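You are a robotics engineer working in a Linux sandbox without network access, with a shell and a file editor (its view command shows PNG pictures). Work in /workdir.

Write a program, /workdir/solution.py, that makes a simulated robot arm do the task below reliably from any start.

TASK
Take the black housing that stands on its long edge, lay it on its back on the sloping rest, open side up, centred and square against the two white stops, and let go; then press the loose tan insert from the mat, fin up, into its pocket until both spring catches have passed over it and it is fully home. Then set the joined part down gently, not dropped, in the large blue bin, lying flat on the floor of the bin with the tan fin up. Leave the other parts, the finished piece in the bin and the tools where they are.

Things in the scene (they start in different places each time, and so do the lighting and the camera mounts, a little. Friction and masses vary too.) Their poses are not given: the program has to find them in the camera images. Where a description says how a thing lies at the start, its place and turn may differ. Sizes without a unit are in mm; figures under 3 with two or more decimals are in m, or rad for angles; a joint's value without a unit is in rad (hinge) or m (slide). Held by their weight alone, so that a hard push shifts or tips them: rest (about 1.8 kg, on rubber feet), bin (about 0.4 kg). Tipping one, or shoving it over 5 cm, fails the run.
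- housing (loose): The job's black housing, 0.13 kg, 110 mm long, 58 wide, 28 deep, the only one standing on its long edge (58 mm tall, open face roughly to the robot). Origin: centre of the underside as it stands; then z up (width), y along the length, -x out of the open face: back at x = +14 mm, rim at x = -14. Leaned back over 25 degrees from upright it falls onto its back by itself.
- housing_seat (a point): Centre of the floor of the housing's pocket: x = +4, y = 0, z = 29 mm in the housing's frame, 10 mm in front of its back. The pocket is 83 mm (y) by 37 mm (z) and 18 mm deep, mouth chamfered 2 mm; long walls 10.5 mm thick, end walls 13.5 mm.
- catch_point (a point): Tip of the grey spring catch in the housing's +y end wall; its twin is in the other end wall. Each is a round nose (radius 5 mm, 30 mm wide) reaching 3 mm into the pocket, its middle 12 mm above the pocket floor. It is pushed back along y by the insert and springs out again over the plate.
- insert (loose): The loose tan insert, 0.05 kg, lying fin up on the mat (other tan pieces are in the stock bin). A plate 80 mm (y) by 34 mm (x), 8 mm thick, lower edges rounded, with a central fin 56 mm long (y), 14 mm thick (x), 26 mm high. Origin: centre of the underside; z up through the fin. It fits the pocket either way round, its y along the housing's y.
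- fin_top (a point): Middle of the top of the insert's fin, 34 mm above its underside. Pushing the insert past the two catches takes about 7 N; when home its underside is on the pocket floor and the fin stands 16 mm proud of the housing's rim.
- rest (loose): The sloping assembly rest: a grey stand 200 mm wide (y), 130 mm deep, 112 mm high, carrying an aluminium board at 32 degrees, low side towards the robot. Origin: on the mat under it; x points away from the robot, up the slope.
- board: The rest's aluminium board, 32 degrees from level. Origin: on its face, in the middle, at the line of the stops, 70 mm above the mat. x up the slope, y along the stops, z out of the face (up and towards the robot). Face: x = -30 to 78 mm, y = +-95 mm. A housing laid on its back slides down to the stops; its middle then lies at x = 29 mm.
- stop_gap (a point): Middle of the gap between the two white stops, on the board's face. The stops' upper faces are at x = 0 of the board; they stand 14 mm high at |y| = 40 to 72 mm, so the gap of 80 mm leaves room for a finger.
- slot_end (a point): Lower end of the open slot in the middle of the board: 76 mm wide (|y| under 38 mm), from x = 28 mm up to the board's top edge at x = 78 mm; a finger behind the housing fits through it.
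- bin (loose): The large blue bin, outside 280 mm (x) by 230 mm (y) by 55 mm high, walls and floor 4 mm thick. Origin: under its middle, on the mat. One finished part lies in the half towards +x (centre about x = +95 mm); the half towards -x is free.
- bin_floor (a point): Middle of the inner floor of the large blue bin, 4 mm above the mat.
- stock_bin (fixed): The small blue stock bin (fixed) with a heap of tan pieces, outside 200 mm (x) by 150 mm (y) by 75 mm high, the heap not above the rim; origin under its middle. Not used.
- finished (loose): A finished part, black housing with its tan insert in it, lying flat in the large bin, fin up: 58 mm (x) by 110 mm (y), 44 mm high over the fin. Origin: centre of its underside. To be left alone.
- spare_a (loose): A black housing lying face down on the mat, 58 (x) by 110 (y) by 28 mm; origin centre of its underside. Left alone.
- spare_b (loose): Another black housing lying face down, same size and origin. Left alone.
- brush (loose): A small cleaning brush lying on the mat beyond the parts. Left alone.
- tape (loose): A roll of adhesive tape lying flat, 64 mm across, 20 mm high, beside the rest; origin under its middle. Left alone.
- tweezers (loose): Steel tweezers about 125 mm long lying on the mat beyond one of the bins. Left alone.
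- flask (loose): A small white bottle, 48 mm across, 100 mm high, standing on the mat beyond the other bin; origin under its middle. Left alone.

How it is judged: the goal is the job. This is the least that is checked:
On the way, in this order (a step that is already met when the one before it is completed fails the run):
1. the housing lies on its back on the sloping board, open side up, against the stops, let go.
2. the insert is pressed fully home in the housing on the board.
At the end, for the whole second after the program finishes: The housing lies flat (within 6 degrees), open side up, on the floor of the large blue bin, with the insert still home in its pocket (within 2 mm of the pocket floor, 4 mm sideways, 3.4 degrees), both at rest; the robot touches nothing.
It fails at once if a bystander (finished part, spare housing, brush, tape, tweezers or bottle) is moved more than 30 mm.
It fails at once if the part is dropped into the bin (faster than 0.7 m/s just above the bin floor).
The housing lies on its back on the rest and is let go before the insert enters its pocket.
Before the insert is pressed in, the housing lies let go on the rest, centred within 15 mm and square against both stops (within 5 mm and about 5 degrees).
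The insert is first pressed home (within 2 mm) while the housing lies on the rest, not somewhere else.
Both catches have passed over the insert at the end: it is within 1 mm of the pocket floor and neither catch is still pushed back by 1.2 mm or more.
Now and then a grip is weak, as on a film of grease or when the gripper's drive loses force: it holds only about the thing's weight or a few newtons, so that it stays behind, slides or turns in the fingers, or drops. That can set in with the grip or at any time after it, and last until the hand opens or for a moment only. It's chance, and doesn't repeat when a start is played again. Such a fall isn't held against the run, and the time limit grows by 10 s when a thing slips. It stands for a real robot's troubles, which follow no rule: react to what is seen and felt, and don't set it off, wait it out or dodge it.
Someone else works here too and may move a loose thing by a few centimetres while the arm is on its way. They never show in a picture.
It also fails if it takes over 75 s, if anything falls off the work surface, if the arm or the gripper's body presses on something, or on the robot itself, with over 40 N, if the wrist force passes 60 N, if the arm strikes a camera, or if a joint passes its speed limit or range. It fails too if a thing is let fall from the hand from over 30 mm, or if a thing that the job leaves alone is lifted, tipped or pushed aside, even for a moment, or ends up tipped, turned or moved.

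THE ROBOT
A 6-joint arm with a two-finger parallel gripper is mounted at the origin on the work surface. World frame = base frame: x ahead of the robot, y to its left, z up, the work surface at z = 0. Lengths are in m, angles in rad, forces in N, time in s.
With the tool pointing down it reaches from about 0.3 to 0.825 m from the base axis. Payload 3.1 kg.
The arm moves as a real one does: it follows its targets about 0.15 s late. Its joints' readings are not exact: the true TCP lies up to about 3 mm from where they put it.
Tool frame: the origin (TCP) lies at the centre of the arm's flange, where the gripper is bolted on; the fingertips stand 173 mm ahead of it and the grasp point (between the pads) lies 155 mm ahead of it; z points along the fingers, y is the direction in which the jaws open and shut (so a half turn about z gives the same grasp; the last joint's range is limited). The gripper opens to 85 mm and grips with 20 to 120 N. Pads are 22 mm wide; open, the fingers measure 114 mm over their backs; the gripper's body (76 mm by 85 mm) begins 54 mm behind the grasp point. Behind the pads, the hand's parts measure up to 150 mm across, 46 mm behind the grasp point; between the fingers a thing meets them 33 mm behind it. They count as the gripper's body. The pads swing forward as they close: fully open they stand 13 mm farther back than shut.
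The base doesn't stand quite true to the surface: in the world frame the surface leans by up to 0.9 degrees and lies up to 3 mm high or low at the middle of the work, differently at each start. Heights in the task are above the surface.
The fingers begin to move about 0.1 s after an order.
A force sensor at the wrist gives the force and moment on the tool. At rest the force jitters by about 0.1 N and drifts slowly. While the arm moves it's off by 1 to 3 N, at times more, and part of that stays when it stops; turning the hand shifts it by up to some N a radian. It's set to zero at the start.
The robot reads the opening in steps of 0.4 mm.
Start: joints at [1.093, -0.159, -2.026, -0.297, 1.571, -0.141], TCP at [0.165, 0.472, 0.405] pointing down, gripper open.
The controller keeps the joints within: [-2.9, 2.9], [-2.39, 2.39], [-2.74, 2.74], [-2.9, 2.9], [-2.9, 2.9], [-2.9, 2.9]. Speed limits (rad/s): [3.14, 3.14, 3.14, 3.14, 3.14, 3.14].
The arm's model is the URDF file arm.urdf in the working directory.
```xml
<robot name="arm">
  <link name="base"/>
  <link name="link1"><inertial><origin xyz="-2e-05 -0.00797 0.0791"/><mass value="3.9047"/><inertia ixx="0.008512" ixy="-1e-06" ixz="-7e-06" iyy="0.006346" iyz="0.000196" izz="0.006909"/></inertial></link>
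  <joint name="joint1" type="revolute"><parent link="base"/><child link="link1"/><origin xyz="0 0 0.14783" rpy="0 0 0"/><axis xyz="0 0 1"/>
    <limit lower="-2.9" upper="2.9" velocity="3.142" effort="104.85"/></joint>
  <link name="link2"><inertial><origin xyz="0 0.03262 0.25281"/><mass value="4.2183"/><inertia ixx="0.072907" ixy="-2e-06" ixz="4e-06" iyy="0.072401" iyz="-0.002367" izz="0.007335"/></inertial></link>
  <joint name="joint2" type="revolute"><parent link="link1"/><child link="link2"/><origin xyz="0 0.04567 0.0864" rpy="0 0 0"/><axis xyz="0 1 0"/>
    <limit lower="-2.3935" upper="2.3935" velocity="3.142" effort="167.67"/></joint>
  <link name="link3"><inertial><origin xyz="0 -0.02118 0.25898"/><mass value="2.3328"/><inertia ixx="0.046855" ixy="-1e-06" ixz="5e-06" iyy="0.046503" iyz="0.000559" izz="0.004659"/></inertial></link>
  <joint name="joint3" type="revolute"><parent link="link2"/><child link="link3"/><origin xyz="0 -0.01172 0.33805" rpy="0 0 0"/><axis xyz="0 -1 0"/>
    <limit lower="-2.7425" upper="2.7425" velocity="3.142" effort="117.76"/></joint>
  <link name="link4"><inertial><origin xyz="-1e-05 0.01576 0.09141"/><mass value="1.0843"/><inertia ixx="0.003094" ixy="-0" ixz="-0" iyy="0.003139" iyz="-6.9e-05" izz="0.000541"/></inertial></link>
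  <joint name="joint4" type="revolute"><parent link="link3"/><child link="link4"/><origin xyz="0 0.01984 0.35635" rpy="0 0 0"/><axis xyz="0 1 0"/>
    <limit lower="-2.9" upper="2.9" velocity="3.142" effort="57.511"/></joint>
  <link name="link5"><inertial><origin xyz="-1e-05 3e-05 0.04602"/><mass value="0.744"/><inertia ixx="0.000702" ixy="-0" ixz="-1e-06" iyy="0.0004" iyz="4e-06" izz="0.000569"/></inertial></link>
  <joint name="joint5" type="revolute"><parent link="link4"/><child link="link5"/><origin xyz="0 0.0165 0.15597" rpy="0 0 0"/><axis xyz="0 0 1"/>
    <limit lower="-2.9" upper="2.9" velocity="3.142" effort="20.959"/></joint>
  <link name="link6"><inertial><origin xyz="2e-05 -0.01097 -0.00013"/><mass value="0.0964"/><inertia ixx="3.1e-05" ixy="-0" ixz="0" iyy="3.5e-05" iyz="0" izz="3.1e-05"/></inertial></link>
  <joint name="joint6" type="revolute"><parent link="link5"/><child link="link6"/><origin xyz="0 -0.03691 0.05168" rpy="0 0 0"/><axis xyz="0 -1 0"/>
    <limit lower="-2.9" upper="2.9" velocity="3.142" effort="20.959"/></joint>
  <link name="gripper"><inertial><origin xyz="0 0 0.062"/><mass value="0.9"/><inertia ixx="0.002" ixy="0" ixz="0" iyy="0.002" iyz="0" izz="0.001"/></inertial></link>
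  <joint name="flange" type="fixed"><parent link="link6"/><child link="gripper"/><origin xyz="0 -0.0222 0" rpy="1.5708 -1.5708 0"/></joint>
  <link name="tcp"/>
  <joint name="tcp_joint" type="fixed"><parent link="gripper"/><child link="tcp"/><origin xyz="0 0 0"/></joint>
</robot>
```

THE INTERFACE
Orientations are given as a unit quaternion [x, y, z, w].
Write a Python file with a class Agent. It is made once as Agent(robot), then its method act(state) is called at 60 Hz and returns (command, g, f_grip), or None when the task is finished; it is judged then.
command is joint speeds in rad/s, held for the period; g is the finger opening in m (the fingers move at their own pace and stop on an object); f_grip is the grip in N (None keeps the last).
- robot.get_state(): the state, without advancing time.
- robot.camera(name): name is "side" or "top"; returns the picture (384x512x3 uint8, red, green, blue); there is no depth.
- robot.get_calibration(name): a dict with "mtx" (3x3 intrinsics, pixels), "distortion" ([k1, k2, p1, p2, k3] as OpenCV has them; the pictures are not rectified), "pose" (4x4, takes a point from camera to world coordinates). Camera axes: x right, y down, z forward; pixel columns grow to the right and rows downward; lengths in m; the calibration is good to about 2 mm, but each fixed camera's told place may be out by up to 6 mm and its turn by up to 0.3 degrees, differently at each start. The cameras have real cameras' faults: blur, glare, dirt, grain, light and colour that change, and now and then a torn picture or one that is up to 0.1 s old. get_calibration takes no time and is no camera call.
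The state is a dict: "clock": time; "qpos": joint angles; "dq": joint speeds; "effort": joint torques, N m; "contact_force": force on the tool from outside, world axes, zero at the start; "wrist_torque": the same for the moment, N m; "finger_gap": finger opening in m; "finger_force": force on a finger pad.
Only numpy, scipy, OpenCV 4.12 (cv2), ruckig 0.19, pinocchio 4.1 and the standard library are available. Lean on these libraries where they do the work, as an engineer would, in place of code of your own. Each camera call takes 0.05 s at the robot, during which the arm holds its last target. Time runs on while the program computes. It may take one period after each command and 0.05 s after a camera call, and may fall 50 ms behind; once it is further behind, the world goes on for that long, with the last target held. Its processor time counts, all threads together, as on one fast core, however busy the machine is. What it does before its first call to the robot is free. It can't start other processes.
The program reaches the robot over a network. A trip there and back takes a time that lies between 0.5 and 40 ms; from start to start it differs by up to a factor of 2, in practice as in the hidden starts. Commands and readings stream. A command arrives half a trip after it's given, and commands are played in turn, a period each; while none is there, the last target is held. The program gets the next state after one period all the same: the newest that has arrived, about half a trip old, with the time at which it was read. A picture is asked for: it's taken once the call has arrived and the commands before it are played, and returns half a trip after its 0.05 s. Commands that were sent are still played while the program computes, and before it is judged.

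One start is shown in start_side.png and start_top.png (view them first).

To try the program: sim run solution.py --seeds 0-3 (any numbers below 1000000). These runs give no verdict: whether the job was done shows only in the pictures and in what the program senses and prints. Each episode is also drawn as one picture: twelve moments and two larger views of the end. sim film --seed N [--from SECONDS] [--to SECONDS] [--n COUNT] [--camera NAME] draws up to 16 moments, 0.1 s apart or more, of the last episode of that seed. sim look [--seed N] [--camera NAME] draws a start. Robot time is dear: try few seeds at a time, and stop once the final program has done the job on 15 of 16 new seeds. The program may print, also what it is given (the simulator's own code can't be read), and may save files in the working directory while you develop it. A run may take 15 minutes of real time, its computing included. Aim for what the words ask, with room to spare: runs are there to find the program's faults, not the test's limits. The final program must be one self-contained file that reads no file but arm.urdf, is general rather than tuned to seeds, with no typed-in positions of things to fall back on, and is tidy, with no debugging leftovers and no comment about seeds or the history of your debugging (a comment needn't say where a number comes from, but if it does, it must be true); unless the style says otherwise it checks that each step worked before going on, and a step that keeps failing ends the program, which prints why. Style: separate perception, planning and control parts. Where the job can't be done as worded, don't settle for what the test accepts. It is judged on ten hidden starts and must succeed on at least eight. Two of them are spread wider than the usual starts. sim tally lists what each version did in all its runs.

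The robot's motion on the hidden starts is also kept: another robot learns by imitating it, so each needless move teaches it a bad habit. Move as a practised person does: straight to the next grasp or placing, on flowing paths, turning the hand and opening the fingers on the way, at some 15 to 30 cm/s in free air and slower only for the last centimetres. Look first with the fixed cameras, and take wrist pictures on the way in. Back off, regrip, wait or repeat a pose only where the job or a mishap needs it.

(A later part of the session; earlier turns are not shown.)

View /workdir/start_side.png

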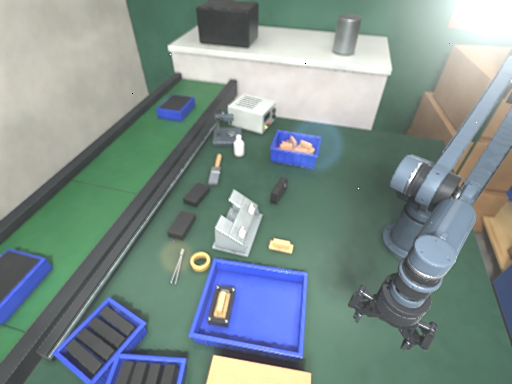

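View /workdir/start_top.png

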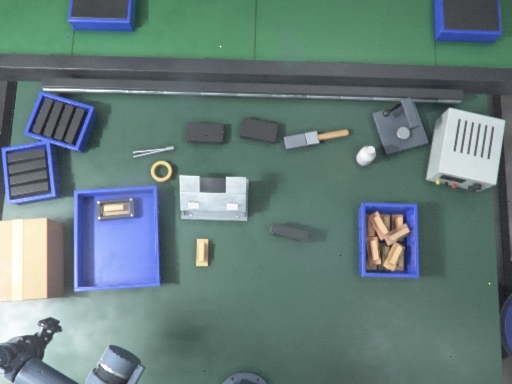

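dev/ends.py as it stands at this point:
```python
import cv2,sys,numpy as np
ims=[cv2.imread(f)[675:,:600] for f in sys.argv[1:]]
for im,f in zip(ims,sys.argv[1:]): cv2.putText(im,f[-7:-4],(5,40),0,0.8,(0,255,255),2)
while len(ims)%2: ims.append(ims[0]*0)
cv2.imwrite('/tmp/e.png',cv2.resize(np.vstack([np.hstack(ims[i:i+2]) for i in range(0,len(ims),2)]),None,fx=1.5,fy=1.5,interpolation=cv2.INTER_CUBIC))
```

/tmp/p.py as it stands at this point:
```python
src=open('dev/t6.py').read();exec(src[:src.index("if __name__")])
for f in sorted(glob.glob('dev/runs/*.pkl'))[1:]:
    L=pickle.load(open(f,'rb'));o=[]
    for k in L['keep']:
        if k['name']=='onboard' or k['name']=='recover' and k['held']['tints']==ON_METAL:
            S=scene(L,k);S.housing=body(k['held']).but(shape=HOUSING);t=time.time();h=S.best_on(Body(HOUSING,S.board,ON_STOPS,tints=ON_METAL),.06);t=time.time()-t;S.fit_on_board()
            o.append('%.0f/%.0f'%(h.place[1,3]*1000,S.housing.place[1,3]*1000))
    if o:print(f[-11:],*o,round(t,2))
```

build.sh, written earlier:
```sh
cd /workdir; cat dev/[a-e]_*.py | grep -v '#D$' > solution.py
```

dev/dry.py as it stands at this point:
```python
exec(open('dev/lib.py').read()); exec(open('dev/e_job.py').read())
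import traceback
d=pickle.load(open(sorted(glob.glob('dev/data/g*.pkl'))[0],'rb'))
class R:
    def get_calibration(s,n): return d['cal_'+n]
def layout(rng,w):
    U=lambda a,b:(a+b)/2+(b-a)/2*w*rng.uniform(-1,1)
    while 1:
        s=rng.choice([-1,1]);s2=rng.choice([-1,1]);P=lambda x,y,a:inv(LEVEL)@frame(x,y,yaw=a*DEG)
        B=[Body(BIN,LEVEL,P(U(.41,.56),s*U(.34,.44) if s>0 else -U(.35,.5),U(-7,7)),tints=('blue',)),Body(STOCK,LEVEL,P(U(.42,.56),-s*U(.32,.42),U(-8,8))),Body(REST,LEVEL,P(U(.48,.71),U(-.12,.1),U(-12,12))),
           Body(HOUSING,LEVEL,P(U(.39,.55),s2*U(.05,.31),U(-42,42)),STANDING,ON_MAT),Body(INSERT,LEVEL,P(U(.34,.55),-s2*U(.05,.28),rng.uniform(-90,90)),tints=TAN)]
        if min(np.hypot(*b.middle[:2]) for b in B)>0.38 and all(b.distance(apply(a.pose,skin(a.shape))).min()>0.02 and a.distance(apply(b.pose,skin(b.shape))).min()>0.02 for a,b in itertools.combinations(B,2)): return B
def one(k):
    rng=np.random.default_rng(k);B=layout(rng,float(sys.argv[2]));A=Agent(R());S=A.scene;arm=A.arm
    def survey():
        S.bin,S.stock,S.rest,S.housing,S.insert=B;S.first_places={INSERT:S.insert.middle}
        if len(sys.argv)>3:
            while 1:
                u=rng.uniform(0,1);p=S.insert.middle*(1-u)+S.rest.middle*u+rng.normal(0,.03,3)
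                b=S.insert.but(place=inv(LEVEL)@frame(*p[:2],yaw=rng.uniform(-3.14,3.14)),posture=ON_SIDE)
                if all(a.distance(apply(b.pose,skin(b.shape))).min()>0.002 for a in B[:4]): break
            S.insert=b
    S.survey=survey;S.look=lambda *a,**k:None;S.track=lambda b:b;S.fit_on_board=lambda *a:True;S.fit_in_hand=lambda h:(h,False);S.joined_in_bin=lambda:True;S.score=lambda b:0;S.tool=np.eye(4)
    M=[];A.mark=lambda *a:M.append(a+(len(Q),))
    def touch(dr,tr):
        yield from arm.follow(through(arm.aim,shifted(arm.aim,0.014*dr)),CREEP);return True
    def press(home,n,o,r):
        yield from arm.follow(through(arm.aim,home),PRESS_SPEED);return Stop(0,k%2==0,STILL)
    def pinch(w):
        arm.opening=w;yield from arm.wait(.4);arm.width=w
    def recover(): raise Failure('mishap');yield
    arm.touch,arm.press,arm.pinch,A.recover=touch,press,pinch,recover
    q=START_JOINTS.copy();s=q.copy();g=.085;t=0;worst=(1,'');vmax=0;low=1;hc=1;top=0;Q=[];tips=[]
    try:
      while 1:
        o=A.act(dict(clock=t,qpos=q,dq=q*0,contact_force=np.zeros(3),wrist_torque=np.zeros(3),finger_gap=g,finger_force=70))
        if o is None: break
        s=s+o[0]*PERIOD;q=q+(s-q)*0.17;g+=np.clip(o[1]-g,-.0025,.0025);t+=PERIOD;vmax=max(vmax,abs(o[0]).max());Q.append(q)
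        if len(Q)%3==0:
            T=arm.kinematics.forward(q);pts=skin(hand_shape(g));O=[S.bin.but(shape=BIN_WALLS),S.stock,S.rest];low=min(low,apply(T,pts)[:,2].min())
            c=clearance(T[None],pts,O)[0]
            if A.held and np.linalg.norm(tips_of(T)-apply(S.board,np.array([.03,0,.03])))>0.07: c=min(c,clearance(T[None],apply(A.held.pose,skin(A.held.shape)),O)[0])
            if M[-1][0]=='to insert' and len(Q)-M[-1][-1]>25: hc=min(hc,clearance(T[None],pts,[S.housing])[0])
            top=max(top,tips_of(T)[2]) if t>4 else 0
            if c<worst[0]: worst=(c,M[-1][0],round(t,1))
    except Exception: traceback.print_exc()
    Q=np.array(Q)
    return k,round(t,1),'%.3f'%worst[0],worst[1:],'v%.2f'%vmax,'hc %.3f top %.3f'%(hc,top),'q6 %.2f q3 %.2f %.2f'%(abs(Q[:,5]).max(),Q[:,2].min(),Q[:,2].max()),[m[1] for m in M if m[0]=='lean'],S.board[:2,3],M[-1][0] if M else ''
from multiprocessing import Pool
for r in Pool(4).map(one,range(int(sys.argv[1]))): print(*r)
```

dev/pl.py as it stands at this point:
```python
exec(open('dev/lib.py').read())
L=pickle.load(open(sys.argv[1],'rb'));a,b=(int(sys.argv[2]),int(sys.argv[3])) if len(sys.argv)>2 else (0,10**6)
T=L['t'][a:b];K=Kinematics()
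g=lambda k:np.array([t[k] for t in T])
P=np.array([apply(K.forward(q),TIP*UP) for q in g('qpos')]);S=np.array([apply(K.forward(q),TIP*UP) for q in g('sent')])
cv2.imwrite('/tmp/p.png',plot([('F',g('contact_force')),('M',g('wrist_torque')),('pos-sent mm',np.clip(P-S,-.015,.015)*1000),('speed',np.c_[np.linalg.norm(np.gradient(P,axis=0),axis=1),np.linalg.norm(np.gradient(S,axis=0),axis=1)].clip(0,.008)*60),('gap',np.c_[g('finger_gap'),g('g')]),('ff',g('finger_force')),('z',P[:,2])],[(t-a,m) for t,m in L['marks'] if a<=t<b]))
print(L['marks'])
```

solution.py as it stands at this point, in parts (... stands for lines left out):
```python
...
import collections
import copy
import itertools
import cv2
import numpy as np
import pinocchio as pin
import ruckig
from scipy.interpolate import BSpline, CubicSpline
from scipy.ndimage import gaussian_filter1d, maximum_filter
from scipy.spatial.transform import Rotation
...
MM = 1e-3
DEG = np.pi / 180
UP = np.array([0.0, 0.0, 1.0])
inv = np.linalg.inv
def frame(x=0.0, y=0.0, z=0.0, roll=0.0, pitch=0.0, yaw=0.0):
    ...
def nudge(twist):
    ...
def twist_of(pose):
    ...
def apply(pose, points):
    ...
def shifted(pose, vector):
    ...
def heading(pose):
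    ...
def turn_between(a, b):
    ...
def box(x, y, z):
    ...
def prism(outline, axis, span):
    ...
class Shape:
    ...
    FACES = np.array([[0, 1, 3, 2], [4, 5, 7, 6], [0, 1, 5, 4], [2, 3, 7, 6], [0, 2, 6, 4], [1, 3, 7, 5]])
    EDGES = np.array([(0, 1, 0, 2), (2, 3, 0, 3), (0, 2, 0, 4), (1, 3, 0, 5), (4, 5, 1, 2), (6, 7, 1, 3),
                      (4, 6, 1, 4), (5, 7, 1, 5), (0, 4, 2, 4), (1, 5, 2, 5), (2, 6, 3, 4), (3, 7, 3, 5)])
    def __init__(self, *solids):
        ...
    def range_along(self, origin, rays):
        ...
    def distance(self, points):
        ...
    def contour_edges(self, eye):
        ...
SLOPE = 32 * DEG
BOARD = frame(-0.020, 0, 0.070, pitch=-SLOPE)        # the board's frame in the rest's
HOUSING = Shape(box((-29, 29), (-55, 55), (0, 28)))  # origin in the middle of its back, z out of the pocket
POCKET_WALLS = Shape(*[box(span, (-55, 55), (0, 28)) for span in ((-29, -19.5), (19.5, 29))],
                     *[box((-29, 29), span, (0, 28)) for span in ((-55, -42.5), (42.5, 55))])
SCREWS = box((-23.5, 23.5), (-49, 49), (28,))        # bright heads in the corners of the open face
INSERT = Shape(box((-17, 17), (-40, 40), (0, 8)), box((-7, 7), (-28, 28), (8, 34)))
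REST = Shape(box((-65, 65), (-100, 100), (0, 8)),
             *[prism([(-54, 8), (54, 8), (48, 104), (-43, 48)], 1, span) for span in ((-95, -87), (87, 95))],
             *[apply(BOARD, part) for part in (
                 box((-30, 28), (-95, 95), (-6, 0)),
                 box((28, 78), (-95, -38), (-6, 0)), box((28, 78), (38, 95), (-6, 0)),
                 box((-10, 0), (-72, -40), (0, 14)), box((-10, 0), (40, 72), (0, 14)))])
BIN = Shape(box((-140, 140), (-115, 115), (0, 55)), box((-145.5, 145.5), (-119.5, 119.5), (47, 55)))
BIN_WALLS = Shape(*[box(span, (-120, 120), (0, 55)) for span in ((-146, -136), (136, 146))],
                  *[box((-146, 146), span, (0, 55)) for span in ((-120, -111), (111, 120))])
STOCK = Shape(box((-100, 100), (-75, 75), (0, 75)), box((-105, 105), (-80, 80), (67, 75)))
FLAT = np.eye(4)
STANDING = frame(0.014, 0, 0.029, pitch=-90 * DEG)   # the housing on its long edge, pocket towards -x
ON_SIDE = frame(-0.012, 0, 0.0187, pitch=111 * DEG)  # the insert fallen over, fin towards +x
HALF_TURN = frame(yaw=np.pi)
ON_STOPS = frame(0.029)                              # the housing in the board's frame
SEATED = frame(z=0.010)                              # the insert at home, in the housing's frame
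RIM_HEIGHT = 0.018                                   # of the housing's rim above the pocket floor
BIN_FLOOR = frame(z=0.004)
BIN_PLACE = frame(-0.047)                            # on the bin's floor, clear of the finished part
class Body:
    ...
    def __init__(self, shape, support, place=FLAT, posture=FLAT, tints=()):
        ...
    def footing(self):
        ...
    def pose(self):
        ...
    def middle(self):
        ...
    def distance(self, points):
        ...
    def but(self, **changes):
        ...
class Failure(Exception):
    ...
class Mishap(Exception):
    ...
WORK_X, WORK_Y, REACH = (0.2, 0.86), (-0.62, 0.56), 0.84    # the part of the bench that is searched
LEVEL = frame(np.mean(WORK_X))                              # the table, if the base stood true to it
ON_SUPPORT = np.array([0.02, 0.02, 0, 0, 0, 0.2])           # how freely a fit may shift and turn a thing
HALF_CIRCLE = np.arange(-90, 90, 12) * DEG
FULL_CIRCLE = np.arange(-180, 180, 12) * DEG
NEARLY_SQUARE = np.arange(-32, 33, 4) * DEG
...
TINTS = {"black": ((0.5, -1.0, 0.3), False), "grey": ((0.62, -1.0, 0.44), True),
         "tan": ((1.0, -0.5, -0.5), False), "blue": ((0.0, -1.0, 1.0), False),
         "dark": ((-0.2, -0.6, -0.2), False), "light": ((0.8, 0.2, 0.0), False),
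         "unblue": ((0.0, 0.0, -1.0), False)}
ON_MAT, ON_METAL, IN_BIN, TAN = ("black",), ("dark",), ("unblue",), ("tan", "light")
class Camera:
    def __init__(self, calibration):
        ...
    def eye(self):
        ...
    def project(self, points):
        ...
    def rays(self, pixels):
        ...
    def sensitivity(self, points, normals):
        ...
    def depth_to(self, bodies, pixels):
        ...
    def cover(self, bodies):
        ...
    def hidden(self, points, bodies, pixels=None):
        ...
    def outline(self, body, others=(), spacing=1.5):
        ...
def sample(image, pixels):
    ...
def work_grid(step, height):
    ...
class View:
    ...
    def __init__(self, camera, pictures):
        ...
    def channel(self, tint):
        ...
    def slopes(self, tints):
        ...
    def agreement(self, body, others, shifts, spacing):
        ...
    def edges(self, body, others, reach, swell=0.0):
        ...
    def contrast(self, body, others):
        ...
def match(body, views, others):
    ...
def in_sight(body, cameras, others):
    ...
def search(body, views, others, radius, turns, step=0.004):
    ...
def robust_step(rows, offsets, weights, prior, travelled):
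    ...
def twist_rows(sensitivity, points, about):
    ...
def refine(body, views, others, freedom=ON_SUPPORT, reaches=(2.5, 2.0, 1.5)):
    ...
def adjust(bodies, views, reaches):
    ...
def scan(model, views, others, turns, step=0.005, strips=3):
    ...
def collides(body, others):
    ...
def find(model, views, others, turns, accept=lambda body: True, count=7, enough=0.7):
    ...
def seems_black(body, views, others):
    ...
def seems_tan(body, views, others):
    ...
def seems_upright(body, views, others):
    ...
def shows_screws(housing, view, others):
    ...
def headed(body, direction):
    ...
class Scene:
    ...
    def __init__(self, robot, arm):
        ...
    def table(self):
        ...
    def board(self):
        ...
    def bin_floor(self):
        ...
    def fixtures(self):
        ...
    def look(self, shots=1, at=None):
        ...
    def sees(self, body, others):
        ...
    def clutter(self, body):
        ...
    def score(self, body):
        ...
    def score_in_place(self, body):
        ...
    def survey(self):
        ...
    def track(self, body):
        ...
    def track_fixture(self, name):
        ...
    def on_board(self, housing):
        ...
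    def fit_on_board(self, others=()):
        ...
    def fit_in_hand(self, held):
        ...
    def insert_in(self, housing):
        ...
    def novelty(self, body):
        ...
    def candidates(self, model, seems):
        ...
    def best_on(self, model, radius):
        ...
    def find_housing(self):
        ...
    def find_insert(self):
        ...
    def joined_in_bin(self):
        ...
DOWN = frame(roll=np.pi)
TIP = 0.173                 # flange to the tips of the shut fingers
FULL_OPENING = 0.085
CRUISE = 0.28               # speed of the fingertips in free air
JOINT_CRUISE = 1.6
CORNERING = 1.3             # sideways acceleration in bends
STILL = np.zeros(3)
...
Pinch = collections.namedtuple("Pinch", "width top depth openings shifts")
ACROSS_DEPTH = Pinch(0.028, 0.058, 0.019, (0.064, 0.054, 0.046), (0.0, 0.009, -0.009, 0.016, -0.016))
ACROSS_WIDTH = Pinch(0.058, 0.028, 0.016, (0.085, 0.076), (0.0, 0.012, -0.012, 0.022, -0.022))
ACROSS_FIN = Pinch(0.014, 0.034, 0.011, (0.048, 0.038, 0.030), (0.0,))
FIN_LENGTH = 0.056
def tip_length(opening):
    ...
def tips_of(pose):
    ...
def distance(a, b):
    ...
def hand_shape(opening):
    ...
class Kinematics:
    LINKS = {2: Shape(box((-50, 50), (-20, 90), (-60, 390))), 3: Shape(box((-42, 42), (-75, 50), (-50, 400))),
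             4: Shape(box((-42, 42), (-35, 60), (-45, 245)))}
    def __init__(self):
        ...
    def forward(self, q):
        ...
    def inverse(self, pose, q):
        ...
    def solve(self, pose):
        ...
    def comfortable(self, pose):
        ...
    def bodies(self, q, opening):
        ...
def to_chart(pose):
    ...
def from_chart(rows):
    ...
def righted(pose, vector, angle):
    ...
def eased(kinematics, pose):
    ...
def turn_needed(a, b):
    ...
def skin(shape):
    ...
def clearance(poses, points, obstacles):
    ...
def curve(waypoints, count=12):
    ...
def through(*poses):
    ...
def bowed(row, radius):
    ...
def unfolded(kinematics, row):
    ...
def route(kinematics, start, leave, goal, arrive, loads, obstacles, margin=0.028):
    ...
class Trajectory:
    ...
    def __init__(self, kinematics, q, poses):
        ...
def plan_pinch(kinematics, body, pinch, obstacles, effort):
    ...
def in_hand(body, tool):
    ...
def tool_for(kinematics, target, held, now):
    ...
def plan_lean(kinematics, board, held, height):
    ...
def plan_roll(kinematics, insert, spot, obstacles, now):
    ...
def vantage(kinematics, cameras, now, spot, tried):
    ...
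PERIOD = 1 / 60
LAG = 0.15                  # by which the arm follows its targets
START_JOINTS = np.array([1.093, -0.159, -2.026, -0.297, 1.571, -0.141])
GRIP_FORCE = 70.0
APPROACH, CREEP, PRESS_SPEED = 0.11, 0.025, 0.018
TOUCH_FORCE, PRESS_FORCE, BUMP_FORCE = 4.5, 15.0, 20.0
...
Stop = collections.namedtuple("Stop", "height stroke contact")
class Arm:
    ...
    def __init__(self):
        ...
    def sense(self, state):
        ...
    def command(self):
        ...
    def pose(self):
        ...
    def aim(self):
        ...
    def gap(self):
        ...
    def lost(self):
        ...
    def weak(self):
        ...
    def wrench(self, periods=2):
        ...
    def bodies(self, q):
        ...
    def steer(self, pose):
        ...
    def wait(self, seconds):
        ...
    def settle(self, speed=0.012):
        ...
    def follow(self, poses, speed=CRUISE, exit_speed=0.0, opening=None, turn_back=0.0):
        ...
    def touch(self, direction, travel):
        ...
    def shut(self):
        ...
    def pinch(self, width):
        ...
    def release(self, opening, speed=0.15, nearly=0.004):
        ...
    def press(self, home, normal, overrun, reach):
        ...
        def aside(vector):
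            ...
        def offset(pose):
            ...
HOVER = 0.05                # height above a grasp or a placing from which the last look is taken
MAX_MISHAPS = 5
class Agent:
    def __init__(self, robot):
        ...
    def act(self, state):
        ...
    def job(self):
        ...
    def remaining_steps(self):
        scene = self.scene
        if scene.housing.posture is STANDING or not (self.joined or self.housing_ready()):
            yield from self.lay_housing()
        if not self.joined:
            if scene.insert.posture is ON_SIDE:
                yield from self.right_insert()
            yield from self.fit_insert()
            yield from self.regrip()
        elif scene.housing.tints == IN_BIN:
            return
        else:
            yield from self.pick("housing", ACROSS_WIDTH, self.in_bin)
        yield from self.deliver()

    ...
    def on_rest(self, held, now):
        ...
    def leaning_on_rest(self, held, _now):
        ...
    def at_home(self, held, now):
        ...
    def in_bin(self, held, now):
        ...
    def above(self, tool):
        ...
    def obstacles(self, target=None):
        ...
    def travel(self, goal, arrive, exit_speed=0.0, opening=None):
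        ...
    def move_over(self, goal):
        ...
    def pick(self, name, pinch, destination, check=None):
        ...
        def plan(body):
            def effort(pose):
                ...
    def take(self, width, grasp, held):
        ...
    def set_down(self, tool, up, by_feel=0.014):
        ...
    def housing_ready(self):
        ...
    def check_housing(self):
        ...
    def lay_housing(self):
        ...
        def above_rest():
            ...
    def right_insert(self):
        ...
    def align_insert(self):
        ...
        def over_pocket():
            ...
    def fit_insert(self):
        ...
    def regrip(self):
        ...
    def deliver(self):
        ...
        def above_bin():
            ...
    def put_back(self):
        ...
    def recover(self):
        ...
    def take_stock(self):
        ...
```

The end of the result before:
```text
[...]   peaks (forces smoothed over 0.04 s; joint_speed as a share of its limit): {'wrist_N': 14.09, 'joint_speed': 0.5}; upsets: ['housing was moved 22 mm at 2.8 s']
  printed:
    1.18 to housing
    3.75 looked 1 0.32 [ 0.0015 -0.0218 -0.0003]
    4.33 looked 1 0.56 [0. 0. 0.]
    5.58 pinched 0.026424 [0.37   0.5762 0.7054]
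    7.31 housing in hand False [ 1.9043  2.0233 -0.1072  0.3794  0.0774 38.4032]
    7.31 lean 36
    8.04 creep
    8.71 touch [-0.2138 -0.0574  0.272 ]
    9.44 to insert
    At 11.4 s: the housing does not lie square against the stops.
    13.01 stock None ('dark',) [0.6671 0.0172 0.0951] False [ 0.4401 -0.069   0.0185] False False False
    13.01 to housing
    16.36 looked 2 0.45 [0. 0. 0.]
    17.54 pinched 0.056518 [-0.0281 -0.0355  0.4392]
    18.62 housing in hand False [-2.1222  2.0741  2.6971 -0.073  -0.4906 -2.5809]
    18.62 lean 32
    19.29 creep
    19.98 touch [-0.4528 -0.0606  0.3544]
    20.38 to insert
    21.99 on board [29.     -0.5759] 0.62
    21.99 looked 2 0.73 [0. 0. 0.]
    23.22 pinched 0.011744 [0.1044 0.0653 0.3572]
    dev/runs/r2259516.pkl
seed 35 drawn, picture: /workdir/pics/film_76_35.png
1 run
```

```bash
cd /workdir; python - <<'E'
p='dev/e_job.py';s=open(p).read()
a="""            if not self.joined:
                yield from self.push_home()
"""
assert a in s
s=s.replace(a,"""            if not self.joined:
                print(f"At {self.arm.state['clock']:.1f} s: the catches have not been felt to snap.")
                yield from self.push_home()
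""")
open(p,'w').write(s)
E
bash dev/build.sh; awk 'length>120' solution.py; OMP_NUM_THREADS=1 python dev/dry.py 40 1.2 | grep -E 'Giv|Err|reach'; sim run solution.py --seeds 400-403 | grep -v drawn; python dev/ends.py pics/film_*_40[0-3].png
```

View /tmp/e.png

```text
seed 400: ran (58.45 s, 3.81 s of it while the program computed)
  peaks (forces smoothed over 0.04 s; joint_speed as a share of its limit): {'wrist_N': 12.53, 'joint_speed': 0.46}
  printed:
    At 14.4 s: the arm is at the end of its reach.
    At 23.5 s: the arm is at the end of its reach.
    At 32.9 s: the grip went weak.
    At 37.6 s: the grip went weak.
    At 48.3 s: the arm is at the end of its reach.
    At 57.1 s: the arm is at the end of its reach.
    Giving up: a step keeps going wrong.
seed 401: ran (28.74 s, 1.31 s of it while the program computed)
  peaks (forces smoothed over 0.04 s; joint_speed as a share of its limit): {'wrist_N': 17.62, 'joint_speed': 0.41}; upsets: ['housing was moved 19 mm at 2.9 s']
  printed:
    Done: the joined part lies in the bin.
seed 402: ran (25.27 s, 0.76 s of it while the program computed)
  peaks (forces smoothed over 0.04 s; joint_speed as a share of its limit): {'wrist_N': 18.64, 'joint_speed': 0.47}; upsets: ['housing was moved 20 mm at 2.0 s']
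  printed:
    Done: the joined part lies in the bin.
seed 403: ran (25.28 s, 1.07 s of it while the program computed)
  peaks (forces smoothed over 0.04 s; joint_speed as a share of its limit): {'wrist_N': 19.02, 'joint_speed': 0.46}; upsets: ['housing was moved 28 mm at 2.1 s']
  printed:
    Done: the joined part lies in the bin.
4 run
```

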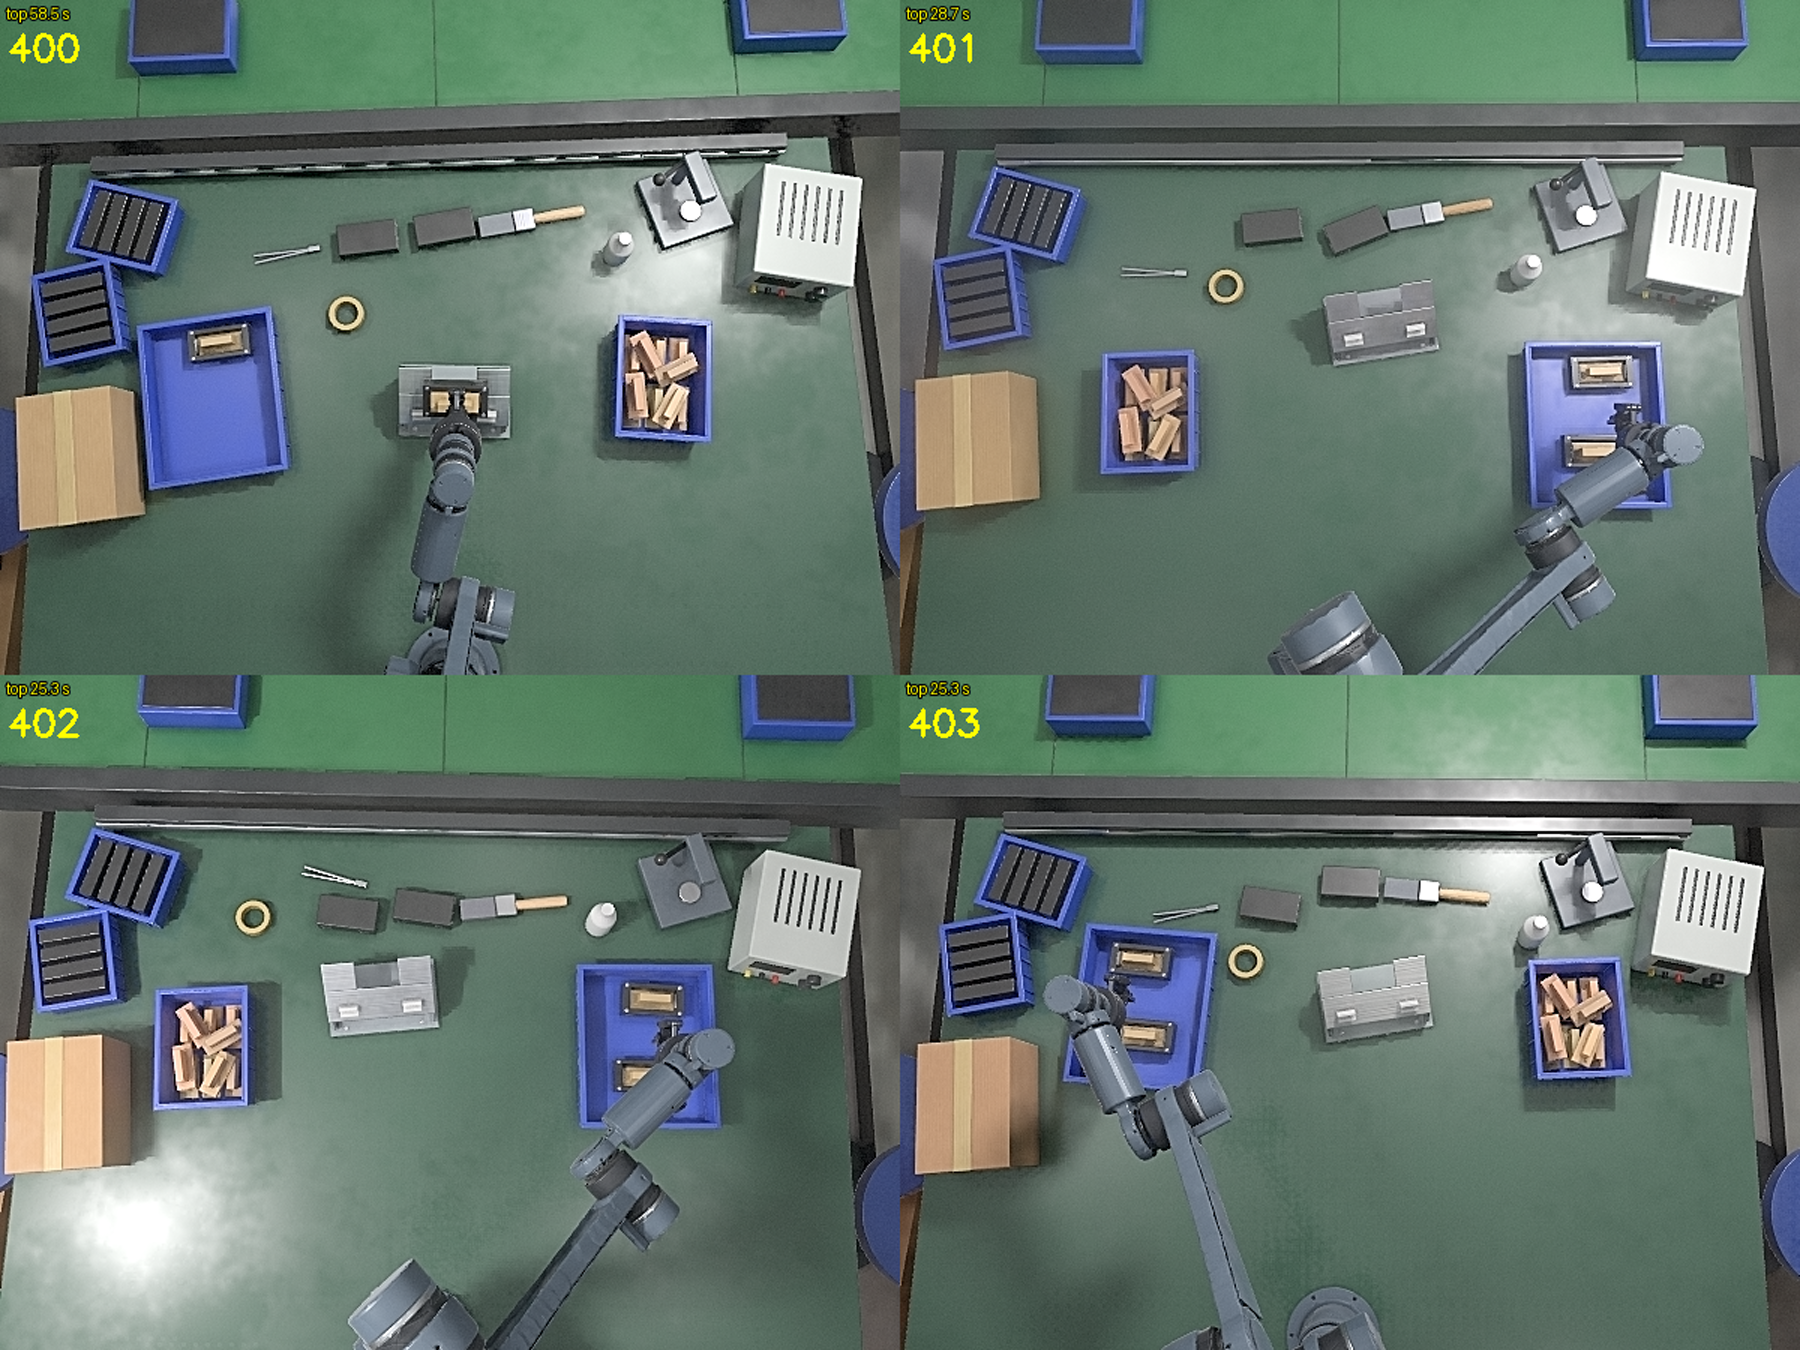

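```bash
cd /workdir; cat > /tmp/p.py <<'E'
exec(open('dev/lib.py').read());K=Kinematics()
K.model.upperPositionLimit[:]=4
def q3(P):
    q=K.solve(P);return np.nan if q is None else q[2]
for ry,yaw in((0,0),(-.06,-8),(.06,8)):
 print('y',ry,'yaw',yaw)
 for x in(.37,.39,.41,.43,.45,.47):
  B=frame(x+.02,ry,yaw=yaw*DEG)@BOARD@ON_STOPS;o=[]
  for name,z in(('hover',.071),('press',.033),('regrip',.012)):
    o+=[name,np.array([q3(B@frame(z=z,pitch=p*DEG)@frame(roll=r*DEG)@frame(z=TIP,yaw=np.pi/2)@DOWN) for p,r in((0,0),(5,0),(10,0),(15,0),(0,20),(0,-20),(0,30),(0,-30))]).round(2)]
  print(x,*o)
E
python /tmp/p.py; python - <<'E'
import pickle,glob,numpy as np
xs=set()
for f in glob.glob('/workdir/dev/runs/*.pkl'):
    L=pickle.load(open(f,'rb'))
    for k in L['keep'][:1]:
        if len(k.get('B',[]))>2: b=k['B'][2];xs.add(round(float((b['support']@b['place'])[0,3]-.02),2))
print(sorted(xs))
E
```

```text
y 0 yaw 0
0.37 hover [-3.02 -2.97 -2.9  -2.83 -2.98 -2.95 -2.88 -2.91] press [-2.94 -2.93 -2.89 -2.83 -2.96 -2.87 -2.9  -2.83] regrip [-2.88 -2.88 -2.86 -2.81 -2.92 -2.81 -2.89 -2.78]
0.39 hover [-2.96 -2.92 -2.85 -2.78 -2.93 -2.89 -2.85 -2.85] press [-2.88 -2.87 -2.83 -2.77 -2.9  -2.81 -2.85 -2.77] regrip [-2.83 -2.82 -2.8  -2.75 -2.85 -2.76 -2.83 -2.72]
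0.41 hover [-2.9  -2.86 -2.8  -2.73 -2.88 -2.84 -2.82 -2.8 ] press [-2.82 -2.8  -2.77 -2.71 -2.83 -2.76 -2.8  -2.72] regrip [-2.77 -2.76 -2.74 -2.69 -2.79 -2.71 -2.77 -2.67]
0.43 hover [-2.83 -2.8  -2.74 -2.68 -2.82 -2.78 -2.77 -2.74] press [-2.76 -2.74 -2.71 -2.65 -2.77 -2.7  -2.74 -2.66] regrip [-2.71 -2.7  -2.68 -2.63 -2.73 -2.65 -2.71 -2.61]
0.45 hover [-2.77 -2.74 -2.69 -2.62 -2.77 -2.72 -2.72 -2.68] press [-2.7  -2.68 -2.65 -2.59 -2.71 -2.64 -2.68 -2.6 ] regrip [-2.65 -2.64 -2.61 -2.57 -2.67 -2.6  -2.65 -2.56]
0.47 hover [-2.71 -2.68 -2.63 -2.57 -2.71 -2.66 -2.67 -2.62] press [-2.64 -2.62 -2.58 -2.53 -2.65 -2.58 -2.62 -2.54] regrip [-2.59 -2.58 -2.55 -2.51 -2.6  -2.54 -2.58 -2.5 ]
y -0.06 yaw -8
0.37 hover [-3.01 -2.96 -2.89 -2.82 -2.96 -2.94 -2.86 -2.9 ] press [-2.93 -2.91 -2.87 -2.81 -2.94 -2.85 -2.88 -2.82] regrip [-2.87 -2.87 -2.84 -2.8  -2.9  -2.8  -2.87 -2.76]
0.39 hover [-2.95 -2.9  -2.84 -2.77 -2.92 -2.88 -2.84 -2.84] press [-2.87 -2.85 -2.81 -2.76 -2.88 -2.8  -2.84 -2.76] regrip [-2.81 -2.81 -2.78 -2.74 -2.84 -2.75 -2.81 -2.71]
0.41 hover [-2.88 -2.84 -2.79 -2.72 -2.87 -2.82 -2.81 -2.78] press [-2.81 -2.79 -2.75 -2.7  -2.82 -2.74 -2.79 -2.71] regrip [-2.76 -2.75 -2.72 -2.68 -2.78 -2.69 -2.76 -2.66]
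0.43 hover [-2.82 -2.79 -2.73 -2.67 -2.81 -2.76 -2.77 -2.72] press [-2.75 -2.73 -2.69 -2.64 -2.76 -2.69 -2.73 -2.65] regrip [-2.7  -2.69 -2.66 -2.62 -2.72 -2.64 -2.7  -2.6 ]
0.45 hover [-2.76 -2.73 -2.67 -2.61 -2.76 -2.7  -2.72 -2.67] press [-2.69 -2.67 -2.63 -2.58 -2.7  -2.63 -2.67 -2.59] regrip [-2.64 -2.63 -2.6  -2.56 -2.66 -2.58 -2.64 -2.54]
0.47 hover [-2.7  -2.67 -2.62 -2.56 -2.7  -2.65 -2.67 -2.61] press [-2.63 -2.61 -2.57 -2.52 -2.64 -2.57 -2.61 -2.53] regrip [-2.58 -2.57 -2.54 -2.5  -2.59 -2.53 -2.58 -2.49]
y 0.06 yaw 8
0.37 hover [-3.01 -2.96 -2.89 -2.82 -2.97 -2.94 -2.88 -2.9 ] press [-2.92 -2.91 -2.87 -2.81 -2.95 -2.85 -2.9  -2.82] regrip [-2.87 -2.87 -2.84 -2.8  -2.91 -2.8  -2.88 -2.76]
0.39 hover [-2.94 -2.9  -2.84 -2.77 -2.92 -2.88 -2.85 -2.84] press [-2.87 -2.85 -2.81 -2.76 -2.88 -2.8  -2.84 -2.76] regrip [-2.81 -2.81 -2.78 -2.74 -2.84 -2.75 -2.82 -2.71]
0.41 hover [-2.88 -2.84 -2.79 -2.72 -2.87 -2.82 -2.81 -2.78] press [-2.81 -2.79 -2.75 -2.7  -2.82 -2.74 -2.79 -2.71] regrip [-2.76 -2.75 -2.72 -2.68 -2.78 -2.69 -2.76 -2.66]
0.43 hover [-2.82 -2.79 -2.73 -2.67 -2.81 -2.77 -2.76 -2.73] press [-2.75 -2.73 -2.69 -2.64 -2.76 -2.69 -2.73 -2.65] regrip [-2.7  -2.69 -2.66 -2.62 -2.72 -2.64 -2.69 -2.6 ]
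0.45 hover [-2.76 -2.73 -2.67 -2.61 -2.75 -2.71 -2.71 -2.67] press [-2.69 -2.67 -2.63 -2.58 -2.69 -2.63 -2.67 -2.59] regrip [-2.64 -2.63 -2.6  -2.56 -2.65 -2.59 -2.63 -2.55]
0.47 hover [-2.7  -2.67 -2.62 -2.56 -2.69 -2.65 -2.65 -2.61] press [-2.63 -2.61 -2.57 -2.52 -2.63 -2.58 -2.6  -2.54] regrip [-2.59 -2.57 -2.54 -2.5  -2.59 -2.53 -2.57 -2.49]
[0.44, 0.46, 0.49, 0.5, 0.52, 0.53, 0.54, 0.55, 0.56, 0.57, 0.59, 0.61, 0.62, 0.64, 0.65, 0.66, 0.67, 0.68]
```

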